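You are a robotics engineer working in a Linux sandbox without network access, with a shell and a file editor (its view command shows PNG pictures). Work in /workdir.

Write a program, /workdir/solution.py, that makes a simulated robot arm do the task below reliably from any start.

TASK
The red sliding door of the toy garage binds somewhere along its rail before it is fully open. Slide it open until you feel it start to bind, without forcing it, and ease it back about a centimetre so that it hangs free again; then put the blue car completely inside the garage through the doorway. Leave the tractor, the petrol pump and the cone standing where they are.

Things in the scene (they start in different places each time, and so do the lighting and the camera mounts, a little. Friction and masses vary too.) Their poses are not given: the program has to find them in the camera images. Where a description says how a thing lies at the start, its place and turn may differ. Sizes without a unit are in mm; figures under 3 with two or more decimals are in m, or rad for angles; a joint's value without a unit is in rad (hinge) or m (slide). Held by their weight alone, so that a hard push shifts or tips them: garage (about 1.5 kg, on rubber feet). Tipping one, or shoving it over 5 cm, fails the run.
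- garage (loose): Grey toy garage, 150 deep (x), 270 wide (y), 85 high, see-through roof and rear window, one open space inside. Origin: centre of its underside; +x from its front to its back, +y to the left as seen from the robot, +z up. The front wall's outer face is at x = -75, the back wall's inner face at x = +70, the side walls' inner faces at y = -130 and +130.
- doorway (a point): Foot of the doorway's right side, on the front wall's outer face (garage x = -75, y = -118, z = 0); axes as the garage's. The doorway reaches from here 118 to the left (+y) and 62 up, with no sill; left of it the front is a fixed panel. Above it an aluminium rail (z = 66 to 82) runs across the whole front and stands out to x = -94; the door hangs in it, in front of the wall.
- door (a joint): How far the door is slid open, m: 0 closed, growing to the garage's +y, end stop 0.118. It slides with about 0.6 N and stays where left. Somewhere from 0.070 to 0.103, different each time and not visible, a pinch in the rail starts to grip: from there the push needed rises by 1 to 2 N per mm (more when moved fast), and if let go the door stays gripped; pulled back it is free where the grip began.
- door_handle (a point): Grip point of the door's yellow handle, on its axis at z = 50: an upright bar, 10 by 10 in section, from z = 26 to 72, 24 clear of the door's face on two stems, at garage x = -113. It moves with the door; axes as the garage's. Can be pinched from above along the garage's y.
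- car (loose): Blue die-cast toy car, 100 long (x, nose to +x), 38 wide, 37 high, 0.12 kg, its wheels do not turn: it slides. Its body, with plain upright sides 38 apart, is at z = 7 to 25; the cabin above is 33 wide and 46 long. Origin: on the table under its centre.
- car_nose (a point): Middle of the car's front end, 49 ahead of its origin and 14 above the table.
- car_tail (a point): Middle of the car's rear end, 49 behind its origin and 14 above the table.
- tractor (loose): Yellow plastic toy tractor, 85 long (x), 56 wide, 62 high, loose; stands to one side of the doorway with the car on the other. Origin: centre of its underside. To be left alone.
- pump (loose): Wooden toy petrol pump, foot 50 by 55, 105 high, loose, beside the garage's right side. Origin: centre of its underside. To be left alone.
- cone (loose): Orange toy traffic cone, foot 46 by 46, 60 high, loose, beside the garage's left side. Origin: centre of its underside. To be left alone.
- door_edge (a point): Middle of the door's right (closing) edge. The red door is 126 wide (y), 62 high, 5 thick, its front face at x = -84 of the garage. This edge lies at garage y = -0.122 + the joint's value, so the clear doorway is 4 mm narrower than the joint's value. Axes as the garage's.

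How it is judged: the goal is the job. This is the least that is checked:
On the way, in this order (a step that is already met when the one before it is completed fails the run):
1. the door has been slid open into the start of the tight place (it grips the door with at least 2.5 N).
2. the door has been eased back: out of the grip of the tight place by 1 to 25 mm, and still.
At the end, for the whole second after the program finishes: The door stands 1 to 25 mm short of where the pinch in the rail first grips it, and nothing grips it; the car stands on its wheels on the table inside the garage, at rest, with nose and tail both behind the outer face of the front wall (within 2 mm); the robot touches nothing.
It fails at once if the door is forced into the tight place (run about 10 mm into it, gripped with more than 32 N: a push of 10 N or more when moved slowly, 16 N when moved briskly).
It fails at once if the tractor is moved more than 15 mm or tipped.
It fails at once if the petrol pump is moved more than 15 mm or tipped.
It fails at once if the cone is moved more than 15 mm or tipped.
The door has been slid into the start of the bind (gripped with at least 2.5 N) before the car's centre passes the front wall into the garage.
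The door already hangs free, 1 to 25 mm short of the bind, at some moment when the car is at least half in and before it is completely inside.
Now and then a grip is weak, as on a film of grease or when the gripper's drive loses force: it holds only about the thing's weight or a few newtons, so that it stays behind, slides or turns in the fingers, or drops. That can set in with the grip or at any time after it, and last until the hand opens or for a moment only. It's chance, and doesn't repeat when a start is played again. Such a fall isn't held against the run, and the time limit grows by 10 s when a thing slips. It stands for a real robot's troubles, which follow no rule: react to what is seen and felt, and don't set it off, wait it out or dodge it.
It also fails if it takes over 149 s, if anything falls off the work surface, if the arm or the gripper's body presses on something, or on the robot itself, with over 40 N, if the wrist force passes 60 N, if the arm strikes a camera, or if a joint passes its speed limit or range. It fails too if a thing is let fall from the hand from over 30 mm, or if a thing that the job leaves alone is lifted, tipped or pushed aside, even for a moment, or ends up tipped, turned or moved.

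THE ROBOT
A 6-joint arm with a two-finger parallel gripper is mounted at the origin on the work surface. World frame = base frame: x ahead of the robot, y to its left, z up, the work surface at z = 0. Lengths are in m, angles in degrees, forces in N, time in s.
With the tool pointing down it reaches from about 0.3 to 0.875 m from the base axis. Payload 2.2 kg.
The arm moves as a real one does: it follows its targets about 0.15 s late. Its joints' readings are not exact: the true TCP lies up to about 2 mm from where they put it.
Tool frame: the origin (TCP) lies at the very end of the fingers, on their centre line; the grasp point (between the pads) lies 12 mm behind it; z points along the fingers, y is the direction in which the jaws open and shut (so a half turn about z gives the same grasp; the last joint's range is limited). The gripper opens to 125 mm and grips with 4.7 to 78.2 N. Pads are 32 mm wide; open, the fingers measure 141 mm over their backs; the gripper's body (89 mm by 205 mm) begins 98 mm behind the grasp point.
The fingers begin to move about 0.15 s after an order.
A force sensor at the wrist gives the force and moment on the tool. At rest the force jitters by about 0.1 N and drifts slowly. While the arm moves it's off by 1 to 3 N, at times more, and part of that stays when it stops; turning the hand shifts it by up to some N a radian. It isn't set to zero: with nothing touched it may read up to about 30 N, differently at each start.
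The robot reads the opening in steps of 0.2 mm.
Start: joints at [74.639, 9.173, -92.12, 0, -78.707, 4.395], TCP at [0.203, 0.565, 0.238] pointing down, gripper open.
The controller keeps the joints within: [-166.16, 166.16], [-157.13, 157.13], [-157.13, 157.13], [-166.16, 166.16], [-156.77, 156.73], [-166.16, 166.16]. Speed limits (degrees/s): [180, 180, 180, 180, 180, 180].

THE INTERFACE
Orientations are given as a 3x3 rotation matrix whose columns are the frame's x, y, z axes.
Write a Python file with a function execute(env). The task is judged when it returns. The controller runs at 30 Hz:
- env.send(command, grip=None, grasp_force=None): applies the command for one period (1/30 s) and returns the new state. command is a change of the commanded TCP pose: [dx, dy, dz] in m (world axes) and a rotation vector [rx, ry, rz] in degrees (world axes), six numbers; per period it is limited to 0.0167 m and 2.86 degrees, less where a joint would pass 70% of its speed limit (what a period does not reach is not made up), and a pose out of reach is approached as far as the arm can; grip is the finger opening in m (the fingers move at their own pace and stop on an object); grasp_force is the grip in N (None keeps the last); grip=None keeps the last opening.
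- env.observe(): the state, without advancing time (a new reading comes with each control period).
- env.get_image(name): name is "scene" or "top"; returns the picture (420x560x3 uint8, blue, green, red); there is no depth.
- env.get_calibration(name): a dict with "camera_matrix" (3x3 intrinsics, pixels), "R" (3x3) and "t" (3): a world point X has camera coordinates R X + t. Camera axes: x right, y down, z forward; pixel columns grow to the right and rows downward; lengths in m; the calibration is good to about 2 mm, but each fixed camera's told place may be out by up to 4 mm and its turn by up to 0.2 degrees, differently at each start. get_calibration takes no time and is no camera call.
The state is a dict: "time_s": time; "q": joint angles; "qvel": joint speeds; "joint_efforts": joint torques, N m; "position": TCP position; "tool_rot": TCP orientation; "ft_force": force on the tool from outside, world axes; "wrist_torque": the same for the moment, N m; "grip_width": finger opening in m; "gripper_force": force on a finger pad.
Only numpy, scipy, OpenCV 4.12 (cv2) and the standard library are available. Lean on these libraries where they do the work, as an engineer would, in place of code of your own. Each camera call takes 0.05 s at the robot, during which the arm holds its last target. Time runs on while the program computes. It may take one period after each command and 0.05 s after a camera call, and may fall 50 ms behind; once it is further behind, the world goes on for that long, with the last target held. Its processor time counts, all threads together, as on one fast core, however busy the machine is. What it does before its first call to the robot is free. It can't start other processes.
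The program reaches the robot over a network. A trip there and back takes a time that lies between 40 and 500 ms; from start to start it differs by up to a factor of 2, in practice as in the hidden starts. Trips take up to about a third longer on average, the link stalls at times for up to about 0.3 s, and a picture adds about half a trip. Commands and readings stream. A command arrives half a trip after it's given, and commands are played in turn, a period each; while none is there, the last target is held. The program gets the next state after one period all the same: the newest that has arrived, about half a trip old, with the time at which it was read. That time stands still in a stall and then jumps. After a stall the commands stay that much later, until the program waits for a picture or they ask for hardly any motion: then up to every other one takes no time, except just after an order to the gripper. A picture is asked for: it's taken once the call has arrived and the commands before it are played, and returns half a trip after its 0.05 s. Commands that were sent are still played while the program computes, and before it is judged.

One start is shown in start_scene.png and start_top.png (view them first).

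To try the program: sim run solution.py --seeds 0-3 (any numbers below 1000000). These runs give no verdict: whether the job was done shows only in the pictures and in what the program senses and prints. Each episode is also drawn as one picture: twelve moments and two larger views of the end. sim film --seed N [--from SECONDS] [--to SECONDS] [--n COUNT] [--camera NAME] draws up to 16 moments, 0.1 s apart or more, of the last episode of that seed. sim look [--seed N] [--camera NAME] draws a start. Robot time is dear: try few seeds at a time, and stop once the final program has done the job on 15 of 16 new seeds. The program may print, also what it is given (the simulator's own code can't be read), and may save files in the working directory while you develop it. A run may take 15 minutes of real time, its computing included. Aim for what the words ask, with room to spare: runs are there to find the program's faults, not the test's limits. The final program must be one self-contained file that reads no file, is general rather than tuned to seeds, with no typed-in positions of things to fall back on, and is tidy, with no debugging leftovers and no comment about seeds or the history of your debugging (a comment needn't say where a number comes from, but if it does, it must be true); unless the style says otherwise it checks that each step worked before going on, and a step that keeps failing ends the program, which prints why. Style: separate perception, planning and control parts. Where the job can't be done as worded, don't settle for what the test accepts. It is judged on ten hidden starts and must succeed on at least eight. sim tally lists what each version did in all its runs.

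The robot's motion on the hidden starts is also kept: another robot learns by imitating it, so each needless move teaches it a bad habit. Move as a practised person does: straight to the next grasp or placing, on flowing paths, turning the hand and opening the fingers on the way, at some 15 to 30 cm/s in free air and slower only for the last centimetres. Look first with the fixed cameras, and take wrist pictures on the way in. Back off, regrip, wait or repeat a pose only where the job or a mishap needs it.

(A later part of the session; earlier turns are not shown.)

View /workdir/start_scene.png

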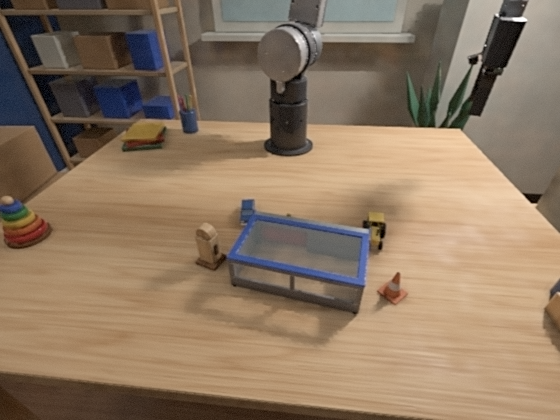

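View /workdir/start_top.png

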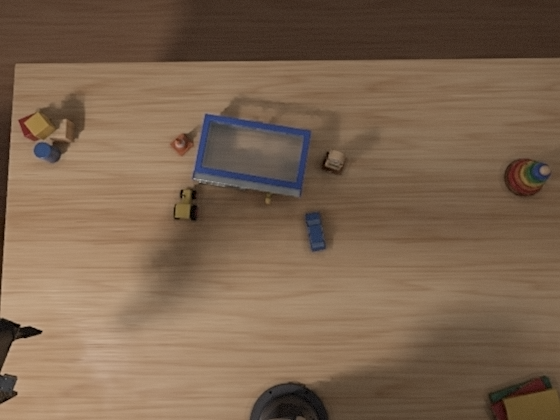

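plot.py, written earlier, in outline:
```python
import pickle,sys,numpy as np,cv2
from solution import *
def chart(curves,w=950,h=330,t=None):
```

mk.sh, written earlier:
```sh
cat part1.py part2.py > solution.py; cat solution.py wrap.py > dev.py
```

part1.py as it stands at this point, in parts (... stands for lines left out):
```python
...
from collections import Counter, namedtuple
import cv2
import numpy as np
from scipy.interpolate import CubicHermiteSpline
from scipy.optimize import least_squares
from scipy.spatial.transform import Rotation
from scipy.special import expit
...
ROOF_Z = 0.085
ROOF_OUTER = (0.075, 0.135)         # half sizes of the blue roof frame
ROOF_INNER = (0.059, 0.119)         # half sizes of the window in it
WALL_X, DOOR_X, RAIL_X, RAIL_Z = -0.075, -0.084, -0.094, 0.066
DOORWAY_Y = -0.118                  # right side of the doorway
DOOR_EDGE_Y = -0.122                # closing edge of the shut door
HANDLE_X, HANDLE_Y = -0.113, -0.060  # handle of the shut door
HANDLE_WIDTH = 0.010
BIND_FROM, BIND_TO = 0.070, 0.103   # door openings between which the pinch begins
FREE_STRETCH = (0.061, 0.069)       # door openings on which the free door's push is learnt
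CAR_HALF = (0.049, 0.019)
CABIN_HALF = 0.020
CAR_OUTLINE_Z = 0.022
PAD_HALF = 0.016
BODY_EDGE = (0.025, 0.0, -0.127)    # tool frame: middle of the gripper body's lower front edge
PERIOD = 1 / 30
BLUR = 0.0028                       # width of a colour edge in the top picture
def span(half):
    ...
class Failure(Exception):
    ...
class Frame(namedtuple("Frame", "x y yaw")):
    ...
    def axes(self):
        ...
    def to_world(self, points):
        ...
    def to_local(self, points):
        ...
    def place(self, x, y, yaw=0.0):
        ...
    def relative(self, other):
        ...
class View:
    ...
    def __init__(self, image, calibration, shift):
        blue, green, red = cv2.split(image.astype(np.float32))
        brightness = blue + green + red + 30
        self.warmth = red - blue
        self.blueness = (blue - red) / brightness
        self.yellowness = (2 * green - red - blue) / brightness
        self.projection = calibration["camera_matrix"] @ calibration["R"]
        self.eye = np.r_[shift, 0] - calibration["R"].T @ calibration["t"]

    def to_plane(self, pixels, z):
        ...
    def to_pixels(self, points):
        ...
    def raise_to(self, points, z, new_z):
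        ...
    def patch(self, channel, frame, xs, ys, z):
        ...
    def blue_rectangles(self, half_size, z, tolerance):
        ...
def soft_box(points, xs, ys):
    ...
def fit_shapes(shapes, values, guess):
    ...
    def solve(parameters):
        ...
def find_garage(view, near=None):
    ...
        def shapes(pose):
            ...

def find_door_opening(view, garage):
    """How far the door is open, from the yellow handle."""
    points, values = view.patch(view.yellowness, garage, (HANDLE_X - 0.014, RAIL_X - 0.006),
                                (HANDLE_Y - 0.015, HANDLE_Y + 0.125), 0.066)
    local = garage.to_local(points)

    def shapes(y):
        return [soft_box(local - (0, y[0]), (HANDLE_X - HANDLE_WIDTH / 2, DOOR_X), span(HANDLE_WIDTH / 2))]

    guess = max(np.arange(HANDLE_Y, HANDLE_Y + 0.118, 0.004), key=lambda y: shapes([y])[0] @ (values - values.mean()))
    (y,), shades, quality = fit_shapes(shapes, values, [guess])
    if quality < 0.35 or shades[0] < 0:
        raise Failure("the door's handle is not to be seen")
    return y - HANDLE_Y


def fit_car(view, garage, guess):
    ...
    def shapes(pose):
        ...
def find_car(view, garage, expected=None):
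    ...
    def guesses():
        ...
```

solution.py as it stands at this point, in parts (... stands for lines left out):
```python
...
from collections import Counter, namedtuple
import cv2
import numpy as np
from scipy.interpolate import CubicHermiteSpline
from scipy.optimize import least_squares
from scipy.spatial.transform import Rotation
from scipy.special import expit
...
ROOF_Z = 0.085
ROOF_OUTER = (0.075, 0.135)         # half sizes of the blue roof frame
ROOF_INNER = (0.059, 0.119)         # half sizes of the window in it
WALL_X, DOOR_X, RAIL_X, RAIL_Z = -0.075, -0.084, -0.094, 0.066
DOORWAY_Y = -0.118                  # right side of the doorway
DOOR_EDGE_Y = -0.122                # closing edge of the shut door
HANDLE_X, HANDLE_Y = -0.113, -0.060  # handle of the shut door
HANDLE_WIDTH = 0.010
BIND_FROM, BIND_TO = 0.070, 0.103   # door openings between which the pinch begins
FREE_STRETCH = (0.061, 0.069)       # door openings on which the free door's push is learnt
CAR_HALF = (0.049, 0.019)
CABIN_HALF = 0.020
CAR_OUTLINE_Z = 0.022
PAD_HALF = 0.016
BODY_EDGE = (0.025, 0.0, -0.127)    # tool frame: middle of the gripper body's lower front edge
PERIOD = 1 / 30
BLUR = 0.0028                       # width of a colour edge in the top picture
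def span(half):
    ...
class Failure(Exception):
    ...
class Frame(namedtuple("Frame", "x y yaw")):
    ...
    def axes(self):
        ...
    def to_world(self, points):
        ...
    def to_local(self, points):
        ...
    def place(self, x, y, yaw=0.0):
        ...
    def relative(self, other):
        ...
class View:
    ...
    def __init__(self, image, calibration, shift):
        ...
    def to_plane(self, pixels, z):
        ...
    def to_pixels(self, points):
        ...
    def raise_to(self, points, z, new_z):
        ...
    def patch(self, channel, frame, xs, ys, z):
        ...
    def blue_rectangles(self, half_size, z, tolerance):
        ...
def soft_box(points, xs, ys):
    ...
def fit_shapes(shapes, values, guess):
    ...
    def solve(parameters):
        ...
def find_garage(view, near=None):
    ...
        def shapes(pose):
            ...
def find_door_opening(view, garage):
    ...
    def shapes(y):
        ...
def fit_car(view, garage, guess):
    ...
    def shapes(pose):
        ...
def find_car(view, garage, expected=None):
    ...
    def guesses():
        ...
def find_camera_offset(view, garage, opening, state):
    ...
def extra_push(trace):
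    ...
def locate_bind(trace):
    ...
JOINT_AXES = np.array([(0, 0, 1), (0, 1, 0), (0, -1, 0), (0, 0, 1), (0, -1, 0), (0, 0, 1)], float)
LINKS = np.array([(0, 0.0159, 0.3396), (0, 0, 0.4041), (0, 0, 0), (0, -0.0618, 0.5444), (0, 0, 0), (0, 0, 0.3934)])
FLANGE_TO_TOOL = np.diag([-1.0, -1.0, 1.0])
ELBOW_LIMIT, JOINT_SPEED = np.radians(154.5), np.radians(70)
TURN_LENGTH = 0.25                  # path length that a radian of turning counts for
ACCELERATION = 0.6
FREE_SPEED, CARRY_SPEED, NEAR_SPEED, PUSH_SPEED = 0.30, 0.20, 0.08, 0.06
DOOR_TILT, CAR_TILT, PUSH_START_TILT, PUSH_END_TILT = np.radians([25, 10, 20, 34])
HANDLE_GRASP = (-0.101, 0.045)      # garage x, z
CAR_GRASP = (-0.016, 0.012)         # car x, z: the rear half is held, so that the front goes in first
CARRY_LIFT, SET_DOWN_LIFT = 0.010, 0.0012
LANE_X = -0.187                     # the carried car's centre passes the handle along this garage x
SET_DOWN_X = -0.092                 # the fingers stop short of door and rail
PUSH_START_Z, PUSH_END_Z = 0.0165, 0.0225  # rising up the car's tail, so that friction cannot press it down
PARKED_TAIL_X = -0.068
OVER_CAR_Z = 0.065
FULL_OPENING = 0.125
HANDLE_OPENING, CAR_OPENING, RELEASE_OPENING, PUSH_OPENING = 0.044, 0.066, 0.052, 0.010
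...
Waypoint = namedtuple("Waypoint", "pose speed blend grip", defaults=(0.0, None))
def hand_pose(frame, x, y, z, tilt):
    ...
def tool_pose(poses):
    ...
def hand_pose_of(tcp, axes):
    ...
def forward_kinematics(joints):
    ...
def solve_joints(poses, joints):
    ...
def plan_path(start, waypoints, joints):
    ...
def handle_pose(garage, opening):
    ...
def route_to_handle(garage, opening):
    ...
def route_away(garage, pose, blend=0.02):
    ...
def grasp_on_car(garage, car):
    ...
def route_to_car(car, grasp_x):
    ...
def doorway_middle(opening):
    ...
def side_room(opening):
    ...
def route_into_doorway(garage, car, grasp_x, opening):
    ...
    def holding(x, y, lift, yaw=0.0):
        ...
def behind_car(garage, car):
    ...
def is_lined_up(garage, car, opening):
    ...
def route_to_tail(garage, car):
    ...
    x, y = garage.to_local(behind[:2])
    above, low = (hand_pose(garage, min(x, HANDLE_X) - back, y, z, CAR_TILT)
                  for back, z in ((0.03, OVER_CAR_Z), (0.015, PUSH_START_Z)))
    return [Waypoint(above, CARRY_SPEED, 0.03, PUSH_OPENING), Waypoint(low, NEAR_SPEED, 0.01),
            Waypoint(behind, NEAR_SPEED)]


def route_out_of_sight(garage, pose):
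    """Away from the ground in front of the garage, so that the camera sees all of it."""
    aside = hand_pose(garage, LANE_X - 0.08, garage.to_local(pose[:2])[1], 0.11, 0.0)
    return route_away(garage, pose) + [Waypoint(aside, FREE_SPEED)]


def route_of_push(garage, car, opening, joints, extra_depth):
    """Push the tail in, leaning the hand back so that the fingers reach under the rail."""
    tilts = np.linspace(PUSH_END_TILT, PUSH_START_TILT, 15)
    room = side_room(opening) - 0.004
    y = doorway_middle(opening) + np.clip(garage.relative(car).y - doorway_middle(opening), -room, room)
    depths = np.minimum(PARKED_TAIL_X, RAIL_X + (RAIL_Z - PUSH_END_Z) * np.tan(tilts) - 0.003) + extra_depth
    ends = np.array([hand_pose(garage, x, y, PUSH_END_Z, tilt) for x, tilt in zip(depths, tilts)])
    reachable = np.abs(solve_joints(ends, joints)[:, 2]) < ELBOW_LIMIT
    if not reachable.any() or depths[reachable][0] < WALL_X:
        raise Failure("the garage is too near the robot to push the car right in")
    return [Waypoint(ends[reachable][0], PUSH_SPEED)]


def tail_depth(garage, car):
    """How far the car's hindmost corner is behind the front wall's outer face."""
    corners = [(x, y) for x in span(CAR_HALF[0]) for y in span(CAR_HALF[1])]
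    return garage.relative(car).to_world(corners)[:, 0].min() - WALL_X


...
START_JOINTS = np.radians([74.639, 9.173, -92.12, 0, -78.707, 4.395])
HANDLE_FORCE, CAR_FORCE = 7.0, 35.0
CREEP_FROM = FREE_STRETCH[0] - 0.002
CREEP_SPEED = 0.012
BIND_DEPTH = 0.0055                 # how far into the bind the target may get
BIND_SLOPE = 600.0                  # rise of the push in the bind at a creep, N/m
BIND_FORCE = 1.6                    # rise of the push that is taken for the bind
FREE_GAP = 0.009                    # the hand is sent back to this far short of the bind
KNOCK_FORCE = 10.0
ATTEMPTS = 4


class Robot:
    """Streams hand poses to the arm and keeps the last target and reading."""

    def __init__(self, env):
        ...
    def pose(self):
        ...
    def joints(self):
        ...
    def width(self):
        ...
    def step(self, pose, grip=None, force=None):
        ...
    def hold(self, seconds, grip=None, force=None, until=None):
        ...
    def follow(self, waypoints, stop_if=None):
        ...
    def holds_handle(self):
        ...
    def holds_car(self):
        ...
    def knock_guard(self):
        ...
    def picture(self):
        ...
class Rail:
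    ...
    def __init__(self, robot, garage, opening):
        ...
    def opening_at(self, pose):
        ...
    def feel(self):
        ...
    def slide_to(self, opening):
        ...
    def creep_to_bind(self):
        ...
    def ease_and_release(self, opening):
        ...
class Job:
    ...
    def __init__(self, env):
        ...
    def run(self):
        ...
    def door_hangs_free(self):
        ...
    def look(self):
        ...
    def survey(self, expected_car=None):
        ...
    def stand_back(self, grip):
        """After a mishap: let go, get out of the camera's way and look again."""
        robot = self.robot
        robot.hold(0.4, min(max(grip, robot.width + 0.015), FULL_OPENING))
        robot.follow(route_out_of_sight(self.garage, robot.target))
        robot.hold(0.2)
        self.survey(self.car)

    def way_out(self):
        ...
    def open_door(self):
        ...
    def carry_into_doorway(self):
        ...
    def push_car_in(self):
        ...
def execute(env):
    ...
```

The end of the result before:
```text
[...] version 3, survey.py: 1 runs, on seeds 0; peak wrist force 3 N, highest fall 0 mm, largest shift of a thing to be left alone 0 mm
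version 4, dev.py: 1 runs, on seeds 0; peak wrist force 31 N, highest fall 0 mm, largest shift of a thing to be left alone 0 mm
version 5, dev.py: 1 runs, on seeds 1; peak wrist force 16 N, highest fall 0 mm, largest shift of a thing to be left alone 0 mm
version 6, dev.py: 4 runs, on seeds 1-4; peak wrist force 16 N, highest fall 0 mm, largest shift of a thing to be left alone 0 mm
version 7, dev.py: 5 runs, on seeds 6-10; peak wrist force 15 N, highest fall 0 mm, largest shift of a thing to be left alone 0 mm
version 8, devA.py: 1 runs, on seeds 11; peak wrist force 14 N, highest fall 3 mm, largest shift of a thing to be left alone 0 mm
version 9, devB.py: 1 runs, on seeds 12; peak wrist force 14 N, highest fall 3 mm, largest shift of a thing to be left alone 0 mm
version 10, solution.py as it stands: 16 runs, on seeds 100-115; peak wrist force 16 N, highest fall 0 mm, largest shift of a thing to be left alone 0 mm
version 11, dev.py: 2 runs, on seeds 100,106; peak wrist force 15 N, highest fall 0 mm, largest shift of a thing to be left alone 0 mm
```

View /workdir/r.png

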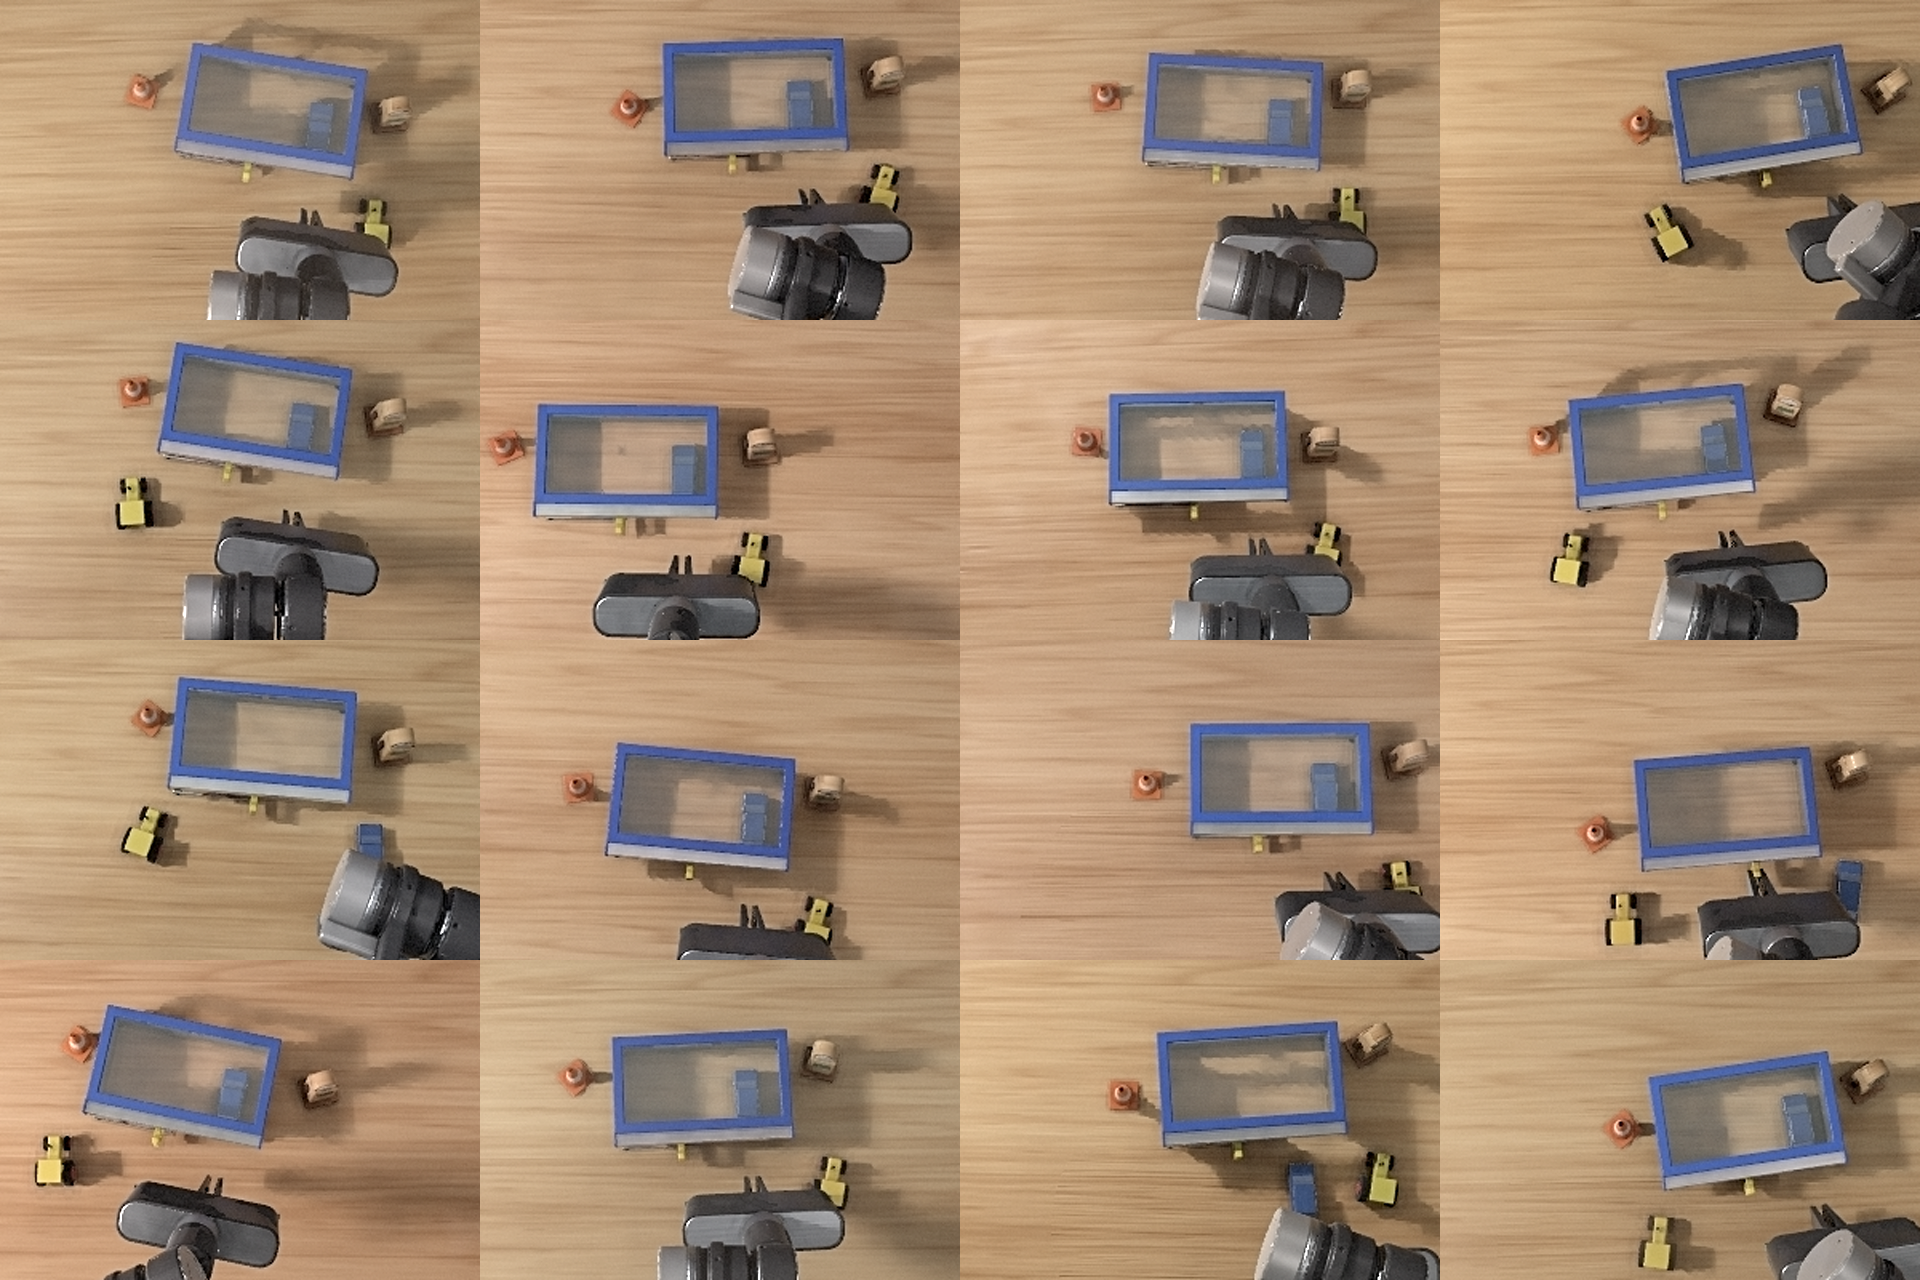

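```bash
cd /workdir; sim run dev.py --seeds 111-111; cat > p8.py <<'E'
from plot import *
import solution as S,os
of=S.fit_shapes; last=[None]
def spy(*a):
    last[0]=of(*a); return last[0]
S.fit_shapes=spy
ims=[]
for k in range(2,len(os.listdir('logs'))):
    log,pics=pickle.load(open(f'logs/{k}.pkl','rb')); o=[]
    for j,(n,im,c,s,_) in enumerate(pics[:4]):
        v=View(im,c,np.zeros(2)); g=find_garage(v)
        try: q=find_door_opening(v,g)
        except Failure: q=np.nan
        o.append((round(float(q)*1e3,1),round(float(last[0][2]),2),round(float(last[0][1][0]),2)))
        if j==1:
            y=g.to_local(s['position'][:2])[1]; u,w=v.to_pixels(np.r_[g.to_world([-.11,y]),.06][None])[0].astype(int)-15
            a=cv2.resize(im[w:w+30,u:u+30],(270,270),interpolation=cv2.INTER_CUBIC); b=cv2.resize(np.clip(v.yellowness[w:w+30,u:u+30]*900+80,0,255).astype('u1'),(270,270),interpolation=cv2.INTER_NEAREST)
            ims.append(np.vstack([cv2.convertScaleAbs(a,alpha=1.4),cv2.cvtColor(b,cv2.COLOR_GRAY2BGR)]))
    print(k,o)
cv2.imwrite('r.png',np.vstack([np.hstack(ims[:7]),np.hstack(ims[-7:])]))
E
python3 p8.py
```

View /workdir/r.png

```text
seed 111: ran (6.91 s)
  peaks (forces smoothed over 0.04 s; joint_speed as a share of its limit): {'wrist_N': 7.78, 'joint_speed': 0.28}
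  printed:
    Stopped: the door's handle is not to be seen.
    log 15
seed 111 drawn, picture: /workdir/pics/film_45_111.png
1 run
2 [(4.0, 0.87, 0.1), (6.9, 0.56, 0.1), (81.9, 0.37, 0.12), (81.8, 0.86, 0.09)]
3 [(17.1, 0.93, 0.11), (20.1, 0.74, 0.11), (78.3, 0.62, 0.13), (77.9, 0.89, 0.12)]
4 [(17.6, 0.91, 0.13), (24.8, 0.55, 0.11), (90.9, 0.47, 0.15), (90.7, 0.92, 0.12)]
5 [(7.7, 0.85, 0.17), (18.3, 0.72, 0.17), (77.2, 0.69, 0.21), (77.6, 0.81, 0.19)]
6 [(23.4, 0.96, 0.14), (26.1, 0.44, 0.15), (79.6, 0.66, 0.16), (79.3, 0.95, 0.15)]
7 [(20.3, 0.82, 0.13), (24.7, 0.49, 0.13), (97.4, 0.58, 0.16), (98.3, 0.63, 0.14)]
8 [(27.5, 0.93, 0.14), (32.1, 0.87, 0.13), (88.1, 0.65, 0.15), (88.2, 0.93, 0.13)]
9 [(9.1, 0.96, 0.13), (11.5, 0.53, 0.14), (93.6, 0.92, 0.15), (93.9, 0.63, 0.17)]
10 [(15.6, 0.91, 0.19), (19.6, 0.75, 0.2), (72.9, 0.68, 0.2), (72.7, 0.92, 0.18)]
11 [(6.0, 0.91, 0.18), (10.0, 0.76, 0.18), (78.3, 0.94, 0.16), (77.5, 0.68, 0.18)]
12 [(10.7, 0.83, 0.18), (18.4, 0.67, 0.19), (71.3, 0.67, 0.2), (71.6, 0.79, 0.2)]
13 [(26.4, 0.91, 0.14), (26.3, 0.79, 0.09), (82.2, 0.5, 0.16), (82.1, 0.91, 0.13)]
14 [(26.1, 0.86, 0.15), (28.6, 0.76, 0.16), (68.6, 0.69, 0.17), (68.3, 0.82, 0.15)]
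15 [(21.5, 0.93, 0.11), (nan, 0.25, 0.1)]
```

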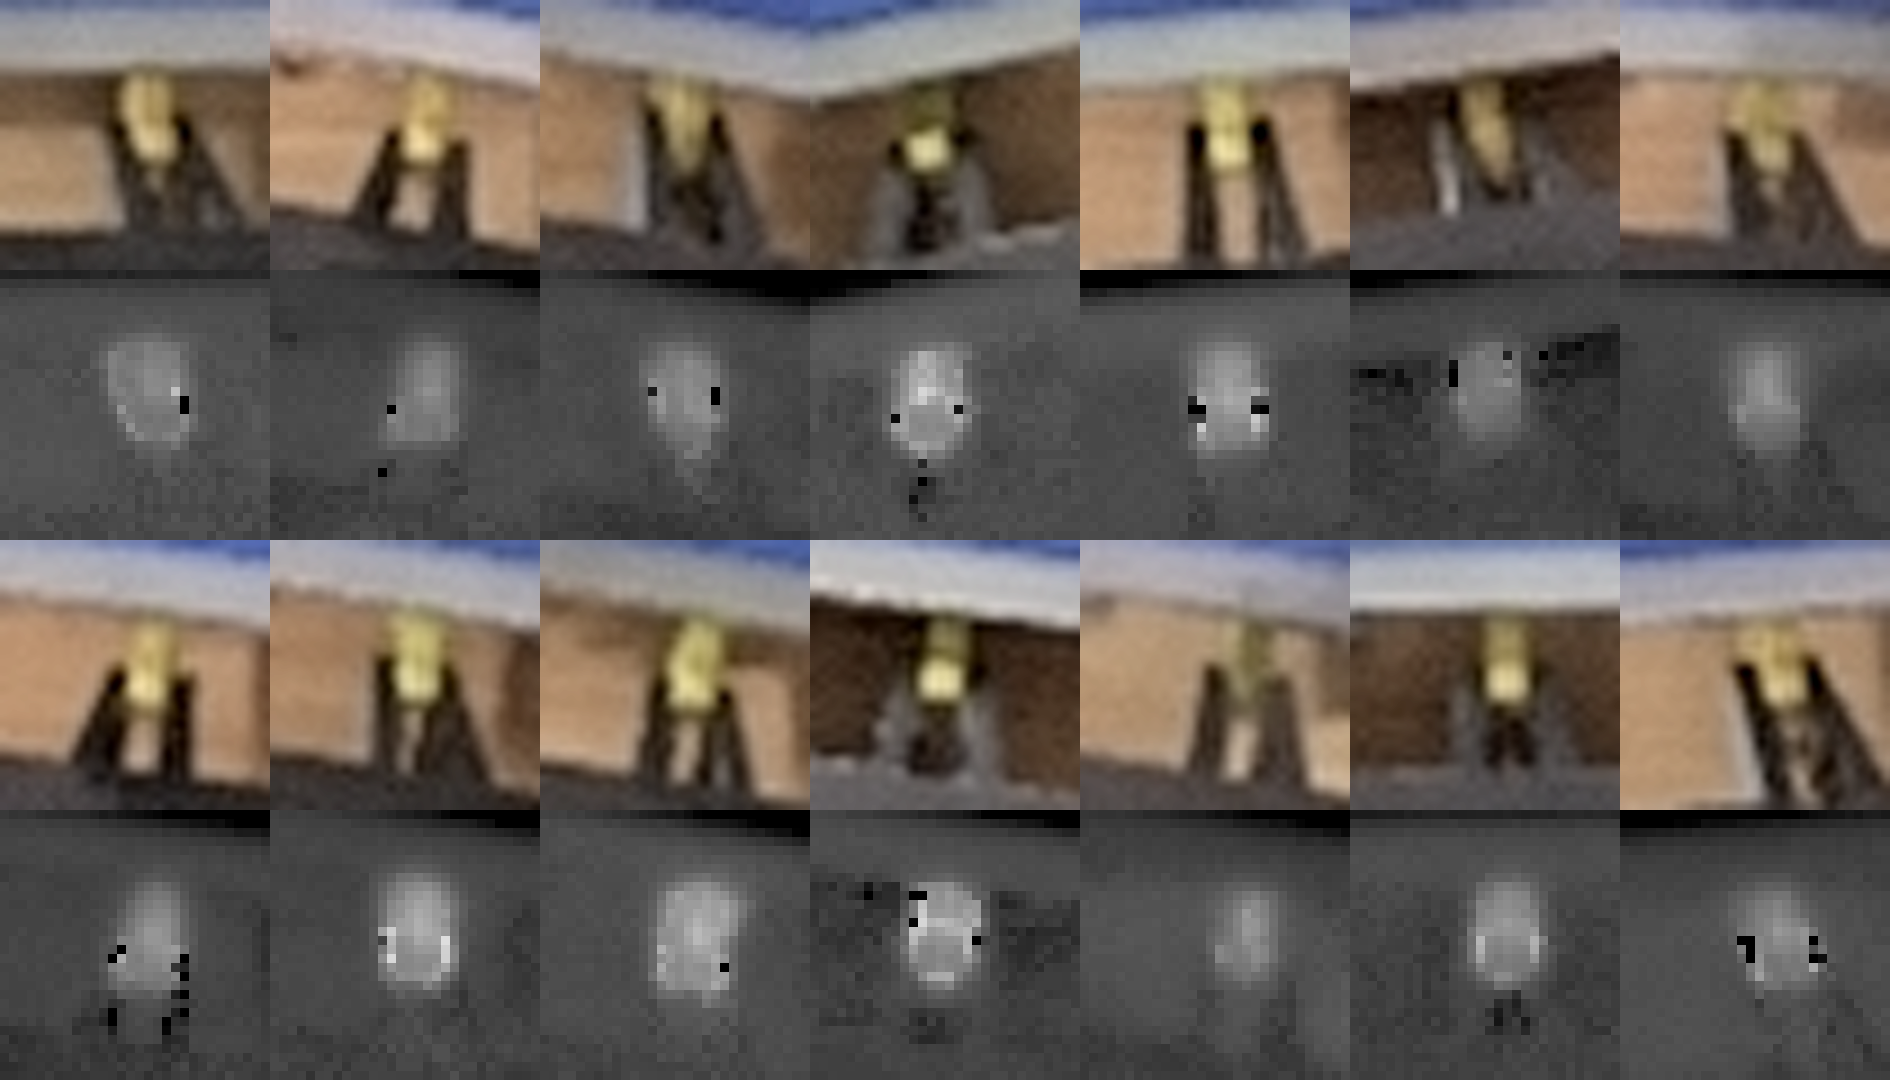

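```bash
cd /workdir; python3 - <<'E'
s=open('part1.py').read()
s=s.replace('''        brightness = blue + green + red + 30
        self.warmth = red - blue
        self.blueness = (blue - red) / brightness
        self.yellowness = (2 * green - red - blue) / brightness
''','''        self.warmth = red - blue
        self.blueness = (blue - red) / (blue + green + red + 30)
        self.yellowness = 2 * green - red - blue
''')
a=s.index("    def shapes(y):"); b=s.index("    return y - HANDLE_Y")
s=s[:a]+'''    def handle_at(y):
        return soft_box(local - (0, y), (HANDLE_X - HANDLE_WIDTH / 2, DOOR_X), span(HANDLE_WIDTH / 2))

    guess = max(np.arange(HANDLE_Y, HANDLE_Y + 0.118, 0.004), key=lambda y: handle_at(y) @ (values - values.mean()))
    near = np.abs(local[:, 1] - guess) < 0.02
    (y,), shades, quality = fit_shapes(lambda y: [handle_at(y[0])[near]], values[near], [guess])
    if quality < 0.4 or shades[0] < 10:
        raise Failure("the door's handle is not to be seen")
'''+s[b:]
open('part1.py','w').write(s)
s=open('part2.py').read()
a=s.index("def route_out_of_sight"); b=s.index("def route_of_push")
s=s[:a]+'''def first_reachable(poses, joints):
    """The first of some hand poses that does not fold the elbow too far, if there is one."""
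    reachable = np.abs(solve_joints(np.array(poses), joints)[:, 2]) < ELBOW_LIMIT
    return poses[np.argmax(reachable)] if reachable.any() else None


def route_out_of_sight(garage, pose, joints):
    """Up and back, leaning as far as the elbow allows, so that the wrist hides nothing from the camera."""
    y = garage.to_local(pose[:2])[1]
    poses = [hand_pose(garage, LANE_X - 0.08, y, 0.12, tilt) for tilt in np.linspace(DOOR_TILT, 0, 11)]
    aside = first_reachable(poses, joints)
    return route_away(garage, pose) + [Waypoint(poses[-1] if aside is None else aside, FREE_SPEED)]


'''+s[b:]
a=s.index("    ends = np.array([hand_pose"); b=s.index("def tail_depth")
s=s[:a]+'''    end = first_reachable([hand_pose(garage, x, y, PUSH_END_Z, tilt)
                           for x, tilt in zip(depths, tilts) if x > WALL_X], joints)
    if end is None:
        raise Failure("the garage is too near the robot to push the car right in")
    return [Waypoint(end, PUSH_SPEED)]


'''+s[b:]
s=s.replace("route_out_of_sight(self.garage, robot.target)","route_out_of_sight(self.garage, robot.target, robot.joints)").replace("ATTEMPTS = 4","ATTEMPTS = 5")
open('part2.py','w').write(s)
E
sh mk.sh; python3 p8.py; cat > p9.py <<'E'
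from solution import *
import itertools
# reach of every route, and how far the wrist housing stays from the car in the top view
eye=np.array([.385,.02,1.26]); worst=[]
for gx,gy,yaw,cy in itertools.product((.575,.64,.715),(-.15,.03,.21),(-.22,0,.22),(-.2,.17)):
    g=Frame(gx,gy,yaw); car=g.place(-.168,cy,0); q=START_JOINTS; t,a,_=forward_kinematics(q[None]); p=hand_pose_of(t[0],a[0]); m=0;rate=0
    def go(r,p,q):
        global m,rate
        P=np.array([a for a,b in plan_path(p,r,q)]); Q=solve_joints(P,q); m=max(m,np.degrees(abs(Q[:,2])).max()); rate=max(rate,np.degrees(abs(np.diff(Q,axis=0))).max()*30); return P[-1],Q[-1]
    p,q=go(route_to_handle(g,.02),p,q); p=handle_pose(g,.07); p,q=go(route_away(g,p)+route_to_car(car,-.016),p,q); gaps=[]
    for cc in (car,g.place(LANE_X,0),g.place(LANE_X,-.085)):
        h=hand_pose(cc,-.016,0,.012,CAR_TILT); qq=solve_joints(h[None],q)[0]
        pp,qq=go(route_out_of_sight(g,h,qq),h,qq); t,a,_=forward_kinematics(qq[None]); w=t[0]-.3934*a[0][:,2]; k=1.24/(1.26-w[2]-.03)
        gaps.append(np.linalg.norm(eye[:2]+(w[:2]-eye[:2])*k-cc.to_world([-.05,0]))-.125*k)
    p,q=go(route_into_doorway(g,car,-.016,.07),p,q); c2=g.place(-.076,-.085); p,q=go([Waypoint(behind_car(g,c2),.15)],p,q)
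    p,q=go(route_of_push(g,c2,.07,q,0),p,q); d=g.to_local(p[:2])[0]; p,q=go(route_away(g,p,0),p,q)
    worst.append((m,rate,min(gaps),d))
w=np.array(worst); print('elbow,rate,gap,depth max',w.max(0).round(3),'min',w.min(0).round(3))
E
python3 p9.py
```

```text
2 [(4.7, 0.96, 28.87), (7.0, 0.93, 29.81), (82.4, 0.97, 29.01), (82.4, 0.97, 29.07)]
3 [(17.4, 0.98, 35.68), (20.5, 0.97, 35.68), (78.7, 0.96, 41.26), (78.4, 0.97, 41.91)]
4 [(18.2, 0.95, 40.64), (24.3, 0.84, 29.64), (91.5, 0.97, 39.38), (91.3, 0.96, 38.33)]
5 [(8.8, 0.96, 44.0), (18.9, 0.93, 40.27), (79.5, 0.96, 46.07), (79.6, 0.95, 44.49)]
6 [(23.8, 0.99, 51.83), (26.7, 0.92, 52.45), (80.1, 0.99, 51.57), (79.8, 0.99, 52.71)]
7 [(20.1, 0.96, 33.62), (25.8, 0.9, 24.74), (97.6, 0.96, 31.85), (98.1, 0.95, 30.96)]
8 [(27.5, 0.95, 40.31), (31.9, 0.93, 36.82), (88.5, 0.92, 44.15), (88.5, 0.93, 43.49)]
9 [(9.4, 0.97, 45.34), (11.9, 0.94, 46.03), (94.2, 0.97, 51.91), (94.5, 0.97, 52.12)]
10 [(16.0, 0.95, 62.42), (20.1, 0.97, 58.46), (73.0, 0.97, 63.43), (72.9, 0.98, 63.45)]
11 [(6.3, 0.98, 56.1), (10.0, 0.96, 56.76), (78.2, 0.99, 53.2), (76.1, 0.95, 53.28)]
12 [(10.7, 0.97, 49.05), (18.1, 0.95, 46.14), (71.5, 0.97, 48.07), (71.6, 0.93, 47.75)]
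13 [(26.6, 0.96, 47.6), (26.5, 0.9, 24.69), (82.4, 0.95, 51.99), (82.3, 0.95, 50.84)]
14 [(26.3, 0.98, 39.7), (28.4, 0.98, 40.46), (68.5, 0.98, 45.26), (68.3, 0.98, 44.8)]
15 [(22.2, 0.96, 35.08), (22.1, 0.83, 34.32)]
elbow,rate,gap,depth max [ 1.54287e+02  7.01940e+01  2.17000e-01 -6.80000e-02] min [ 1.32366e+02  5.66610e+01  2.10000e-02 -7.20000e-02]
```

```bash
cd /workdir; (cat dev.py; echo "PLAN={'car':[26]}"; cat inj.py) > devA.py; (cat dev.py; echo "PLAN={'car':[56]}"; cat inj.py) > devB.py
(sim run devA.py --seeds 108-108; sim run devB.py --seeds 114-114; sim run dev.py --seeds 111-111) | grep -v -e drawn -e '^1 run'
```

```text
seed 108: ran (37.87 s, 0.17 s of it while the program computed)
  peaks (forces smoothed over 0.04 s; joint_speed as a share of its limit): {'wrist_N': 14.3, 'joint_speed': 0.37}
  printed:
    inject car 16.4583
    The car slipped or met something on the way; looking again.
    The car slipped or met something on the way; looking again.
    Done: the door hangs 9 mm short of its bind, the car's tail is 3 mm inside.
    log 16
seed 114: ran (30.67 s, 0.12 s of it while the program computed)
  peaks (forces smoothed over 0.04 s; joint_speed as a share of its limit): {'wrist_N': 12.11, 'joint_speed': 0.38}
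  printed:
    inject car 18.0167
    The car slipped or met something on the way; looking again.
    Done: the door hangs 7 mm short of its bind, the car's tail is 2 mm inside.
    log 17
seed 111: ran (22.18 s, 0.05 s of it while the program computed)
  peaks (forces smoothed over 0.04 s; joint_speed as a share of its limit): {'wrist_N': 13.22, 'joint_speed': 0.34}
  printed:
    Done: the door hangs 6 mm short of its bind, the car's tail is 4 mm inside.
    log 18
```

```bash
cd /workdir; python3 - <<'E'
from plot import *
log,pics,g,T,L,F=load(16); W=np.array([l[0]['grip_width']*1e3 for l in log]);GF=np.array([l[0]['gripper_force'] for l in log])
i=[n for n in range(1,len(W)) if GF[n]>17.5>GF[n-1] and W[n]>36]; print(T[i])
for n in range(i[1]-1,i[1]+55,3): print(round(T[n],2),L[n].round(),W[n].round(1),GF[n].round(1),F[n].round(1))
E
sim run solution.py --seeds 200-207 | grep -v drawn
```

```text
[15.6583 22.725  23.625  28.275 ]
22.69 [-200.  -89.   13.] 38.2 0.0 [ 8.4  4.9 -9.4]
22.78 [-200.  -89.   13.] 37.8 35.0 [ 8.2  4.9 -8.8]
22.87 [-200.  -89.   13.] 37.8 35.0 [ 7.8  5.  -7.1]
22.98 [-200.  -89.   13.] 38.0 16.5 [ 8.2  4.8 -7.9]
23.09 [-200.  -89.   12.] 38.0 16.2 [ 8.5  4.9 -7.6]
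23.19 [-200.  -89.   12.] 38.0 16.2 [ 8.6  4.8 -7.7]
23.21 [-200.  -89.   12.] 38.0 16.2 [ 8.6  5.  -7.8]
23.31 [-200.  -89.   12.] 38.0 16.2 [ 8.9  4.8 -7.8]
23.44 [-201.  -89.   12.] 38.0 16.2 [ 10.6   4.7 -10.6]
23.52 [-204.  -89.   14.] 38.0 16.2 [  7.5   4.9 -11.2]
23.62 [-203.  -89.   19.] 37.8 35.0 [  8.7   3.9 -10.5]
23.78 [-204.  -89.   20.] 37.8 35.0 [  8.3   4.6 -11.7]
23.88 [-203.  -89.   18.] 37.8 35.0 [  9.3   4.2 -10.8]
23.98 [-203.  -89.   17.] 37.8 35.0 [1.3 5.7 2.2]
24.08 [-203.  -89.   15.] 37.8 35.0 [1.5 5.6 0.5]
24.18 [-203.  -89.   14.] 39.8 0.0 [ 9.4  3.9 -9.9]
24.29 [-202.  -89.   14.] 61.5 0.0 [ 8.8  4.6 -9.3]
24.38 [-203.  -89.   13.] 65.4 0.0 [ 8.1  4.6 -9.6]
24.45 [-203.  -89.   13.] 65.8 0.0 [ 8.2  4.4 -9.6]
seed 200: ran (26.91 s)
  peaks (forces smoothed over 0.04 s; joint_speed as a share of its limit): {'wrist_N': 15.4, 'joint_speed': 0.38}
  printed:
    Done: the door hangs 9 mm short of its bind, the car's tail is 5 mm inside.
seed 201: ran (27.03 s, 0.05 s of it while the program computed)
  peaks (forces smoothed over 0.04 s; joint_speed as a share of its limit): {'wrist_N': 12.75, 'joint_speed': 0.25}
  printed:
    Done: the door hangs 7 mm short of its bind, the car's tail is 3 mm inside.
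seed 202: ran (24.37 s, 0.05 s of it while the program computed)
  peaks (forces smoothed over 0.04 s; joint_speed as a share of its limit): {'wrist_N': 11.82, 'joint_speed': 0.31}
  printed:
    Done: the door hangs 7 mm short of its bind, the car's tail is 5 mm inside.
seed 203: ran (27.97 s, 0.05 s of it while the program computed)
  peaks (forces smoothed over 0.04 s; joint_speed as a share of its limit): {'wrist_N': 13.89, 'joint_speed': 0.38}
  printed:
    Done: the door hangs 7 mm short of its bind, the car's tail is 4 mm inside.
seed 204: ran (23.58 s)
  peaks (forces smoothed over 0.04 s; joint_speed as a share of its limit): {'wrist_N': 14.55, 'joint_speed': 0.39}
  printed:
    Done: the door hangs 9 mm short of its bind, the car's tail is 6 mm inside.
seed 205: ran (24.62 s)
  peaks (forces smoothed over 0.04 s; joint_speed as a share of its limit): {'wrist_N': 13.52, 'joint_speed': 0.3}
  printed:
    Done: the door hangs 7 mm short of its bind, the car's tail is 4 mm inside.
seed 206: ran (23.59 s)
  peaks (forces smoothed over 0.04 s; joint_speed as a share of its limit): {'wrist_N': 12.58, 'joint_speed': 0.25}
  printed:
    Done: the door hangs 7 mm short of its bind, the car's tail is 3 mm inside.
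seed 207: ran (24.18 s)
  peaks (forces smoothed over 0.04 s; joint_speed as a share of its limit): {'wrist_N': 15.01, 'joint_speed': 0.39}
  printed:
    Done: the door hangs 7 mm short of its bind, the car's tail is 6 mm inside.
8 run
```

```bash
cd /workdir; sim run solution.py --seeds 208-215 | grep -v drawn; sim tally | tail -5; python3 - <<'E'
import cv2,glob,numpy as np,os
ims=[]
for s in range(200,216):
    f=sorted(glob.glob(f'pics/film_*_{s}.png'),key=os.path.getmtime)[0]; im=cv2.imread(f)[675:,:600]
    ims.append(cv2.convertScaleAbs(cv2.resize(im[110:310,160:460],(480,320),interpolation=cv2.INTER_CUBIC),alpha=1.3))
cv2.imwrite('r.png',np.vstack([np.hstack(ims[i*4:i*4+4]) for i in range(4)]))
E
grep -n "print\|open(" solution.py; python3 -m pyflakes solution.py; awk 'length>120' solution.py
```

View /workdir/r.png

```text
seed 208: ran (27.29 s, 0.05 s of it while the program computed)
  peaks (forces smoothed over 0.04 s; joint_speed as a share of its limit): {'wrist_N': 16.1, 'joint_speed': 0.38}
  printed:
    Done: the door hangs 10 mm short of its bind, the car's tail is 4 mm inside.
seed 209: ran (34.83 s)
  peaks (forces smoothed over 0.04 s; joint_speed as a share of its limit): {'wrist_N': 15.79, 'joint_speed': 0.39}
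  printed:
    The car slipped or met something on the way; looking again.
    Done: the door hangs 9 mm short of its bind, the car's tail is 1 mm inside.
seed 210: ran (25.37 s)
  peaks (forces smoothed over 0.04 s; joint_speed as a share of its limit): {'wrist_N': 11.97, 'joint_speed': 0.31}
  printed:
    Done: the door hangs 8 mm short of its bind, the car's tail is 4 mm inside.
seed 211: ran (29.87 s)
  peaks (forces smoothed over 0.04 s; joint_speed as a share of its limit): {'wrist_N': 15.37, 'joint_speed': 0.38}
  printed:
    Done: the door hangs 10 mm short of its bind, the car's tail is 3 mm inside.
seed 212: ran (23.02 s)
  peaks (forces smoothed over 0.04 s; joint_speed as a share of its limit): {'wrist_N': 12.41, 'joint_speed': 0.36}
  printed:
    Done: the door hangs 7 mm short of its bind, the car's tail is 5 mm inside.
seed 213: ran (28.18 s)
  peaks (forces smoothed over 0.04 s; joint_speed as a share of its limit): {'wrist_N': 16.46, 'joint_speed': 0.37}
  printed:
    Done: the door hangs 9 mm short of its bind, the car's tail is 7 mm inside.
seed 214: ran (26.65 s)
  peaks (forces smoothed over 0.04 s; joint_speed as a share of its limit): {'wrist_N': 14.36, 'joint_speed': 0.26}
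  printed:
    Done: the door hangs 8 mm short of its bind, the car's tail is 3 mm inside.
seed 215: ran (22.7 s)
  peaks (forces smoothed over 0.04 s; joint_speed as a share of its limit): {'wrist_N': 12.9, 'joint_speed': 0.31}
  printed:
    Done: the door hangs 6 mm short of its bind, the car's tail is 5 mm inside.
8 run
version 11, dev.py: 3 runs, on seeds 100,106,111; peak wrist force 15 N, highest fall 0 mm, largest shift of a thing to be left alone 0 mm
version 12, devA.py: 1 runs, on seeds 108; peak wrist force 14 N, highest fall 3 mm, largest shift of a thing to be left alone 0 mm
version 13, devB.py: 1 runs, on seeds 114; peak wrist force 12 N, highest fall 1 mm, largest shift of a thing to be left alone 0 mm
version 14, dev.py: 1 runs, on seeds 111; peak wrist force 13 N, highest fall 0 mm, largest shift of a thing to be left alone 0 mm
version 15, solution.py as it stands: 16 runs, on seeds 200-215; peak wrist force 16 N, highest fall 0 mm, largest shift of a thing to be left alone 0 mm
644:                print(f"{mishap}; looking again.")
646:        print(f"Done: the door hangs {1000 * (self.bind - self.opening):.0f} mm short of its bind, "
741:            print("The car is not right inside yet.")
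751:        print(f"Stopped: {failure}.")
```

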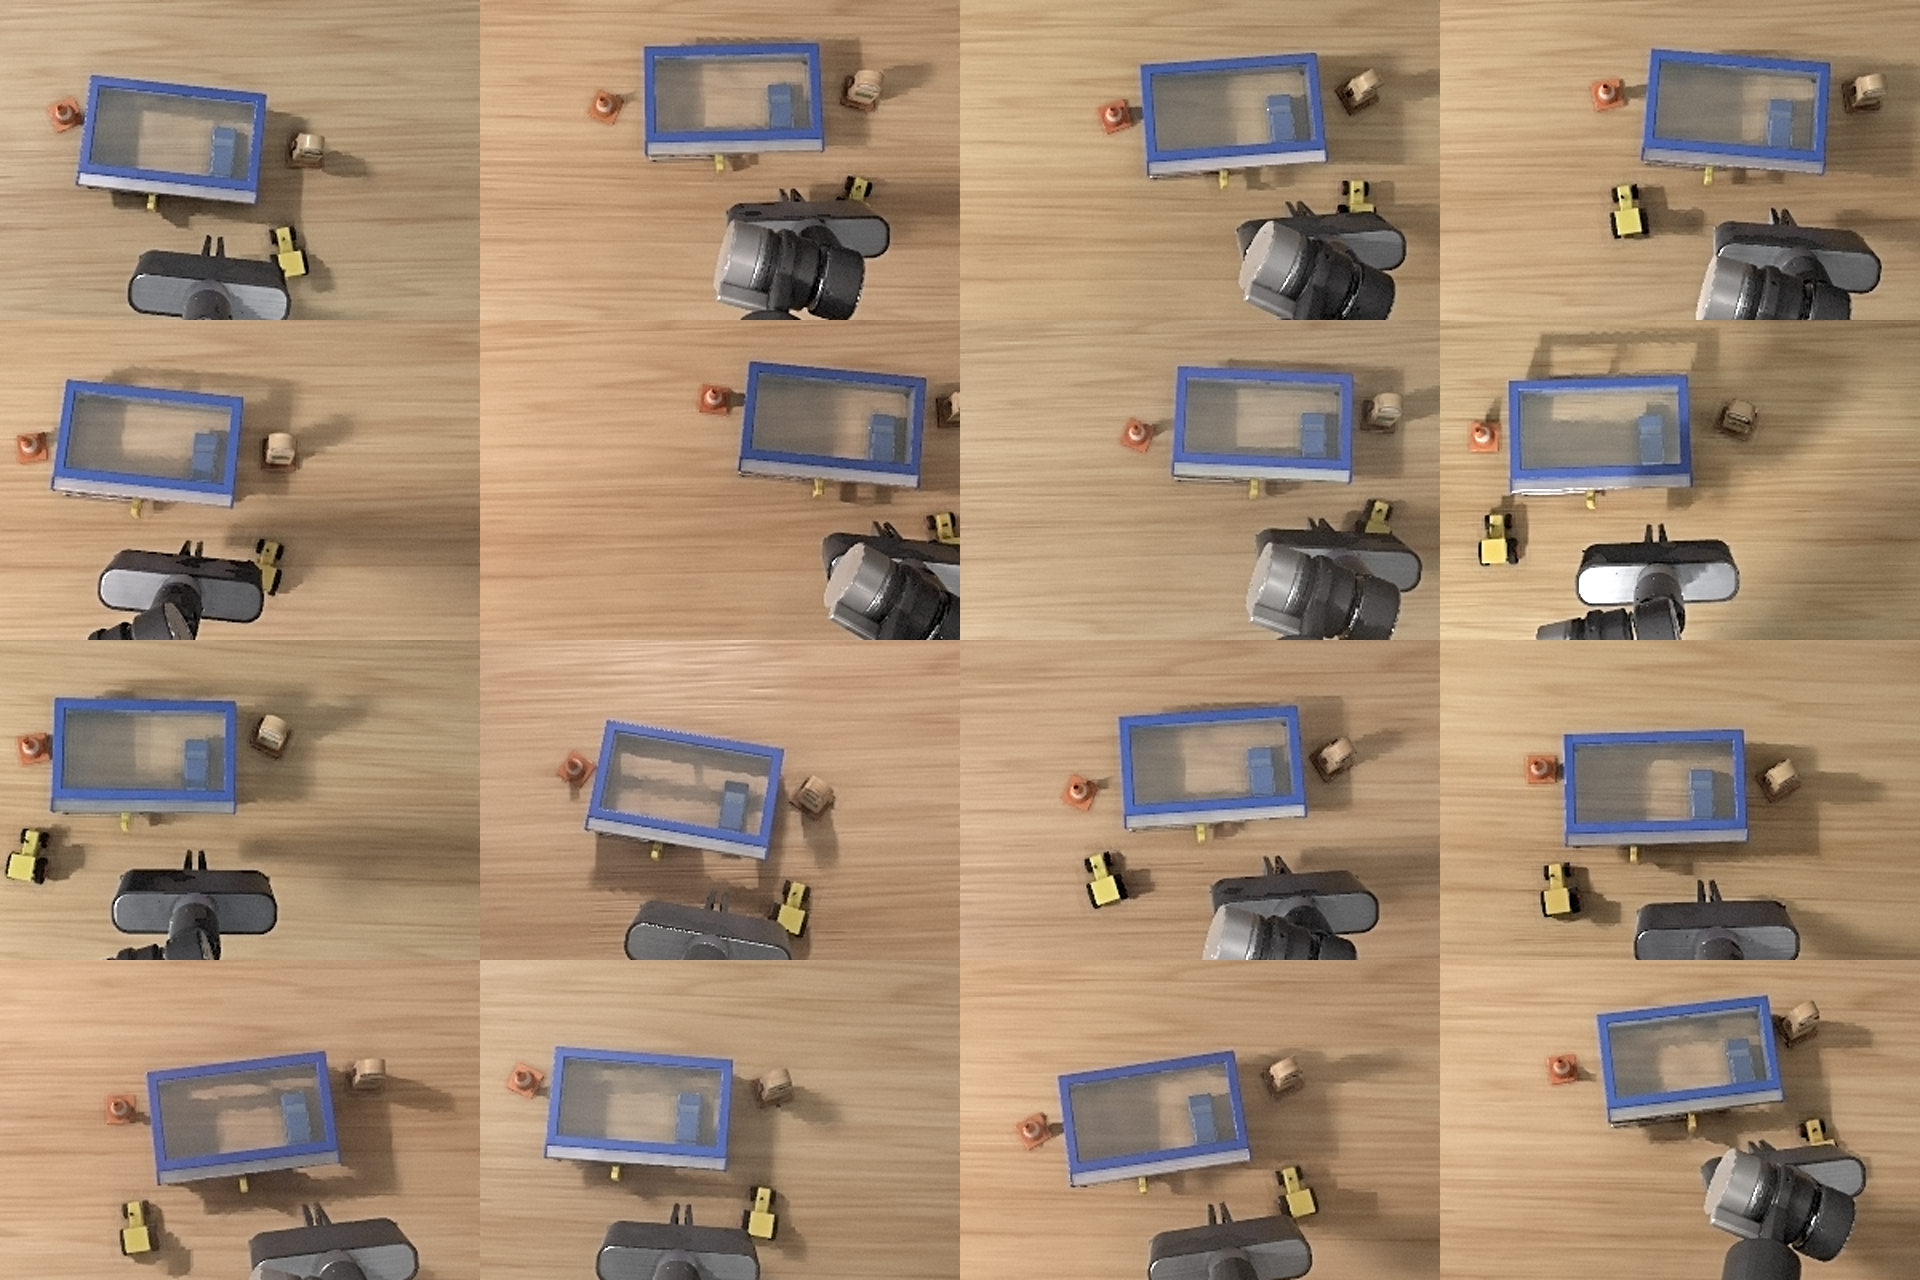

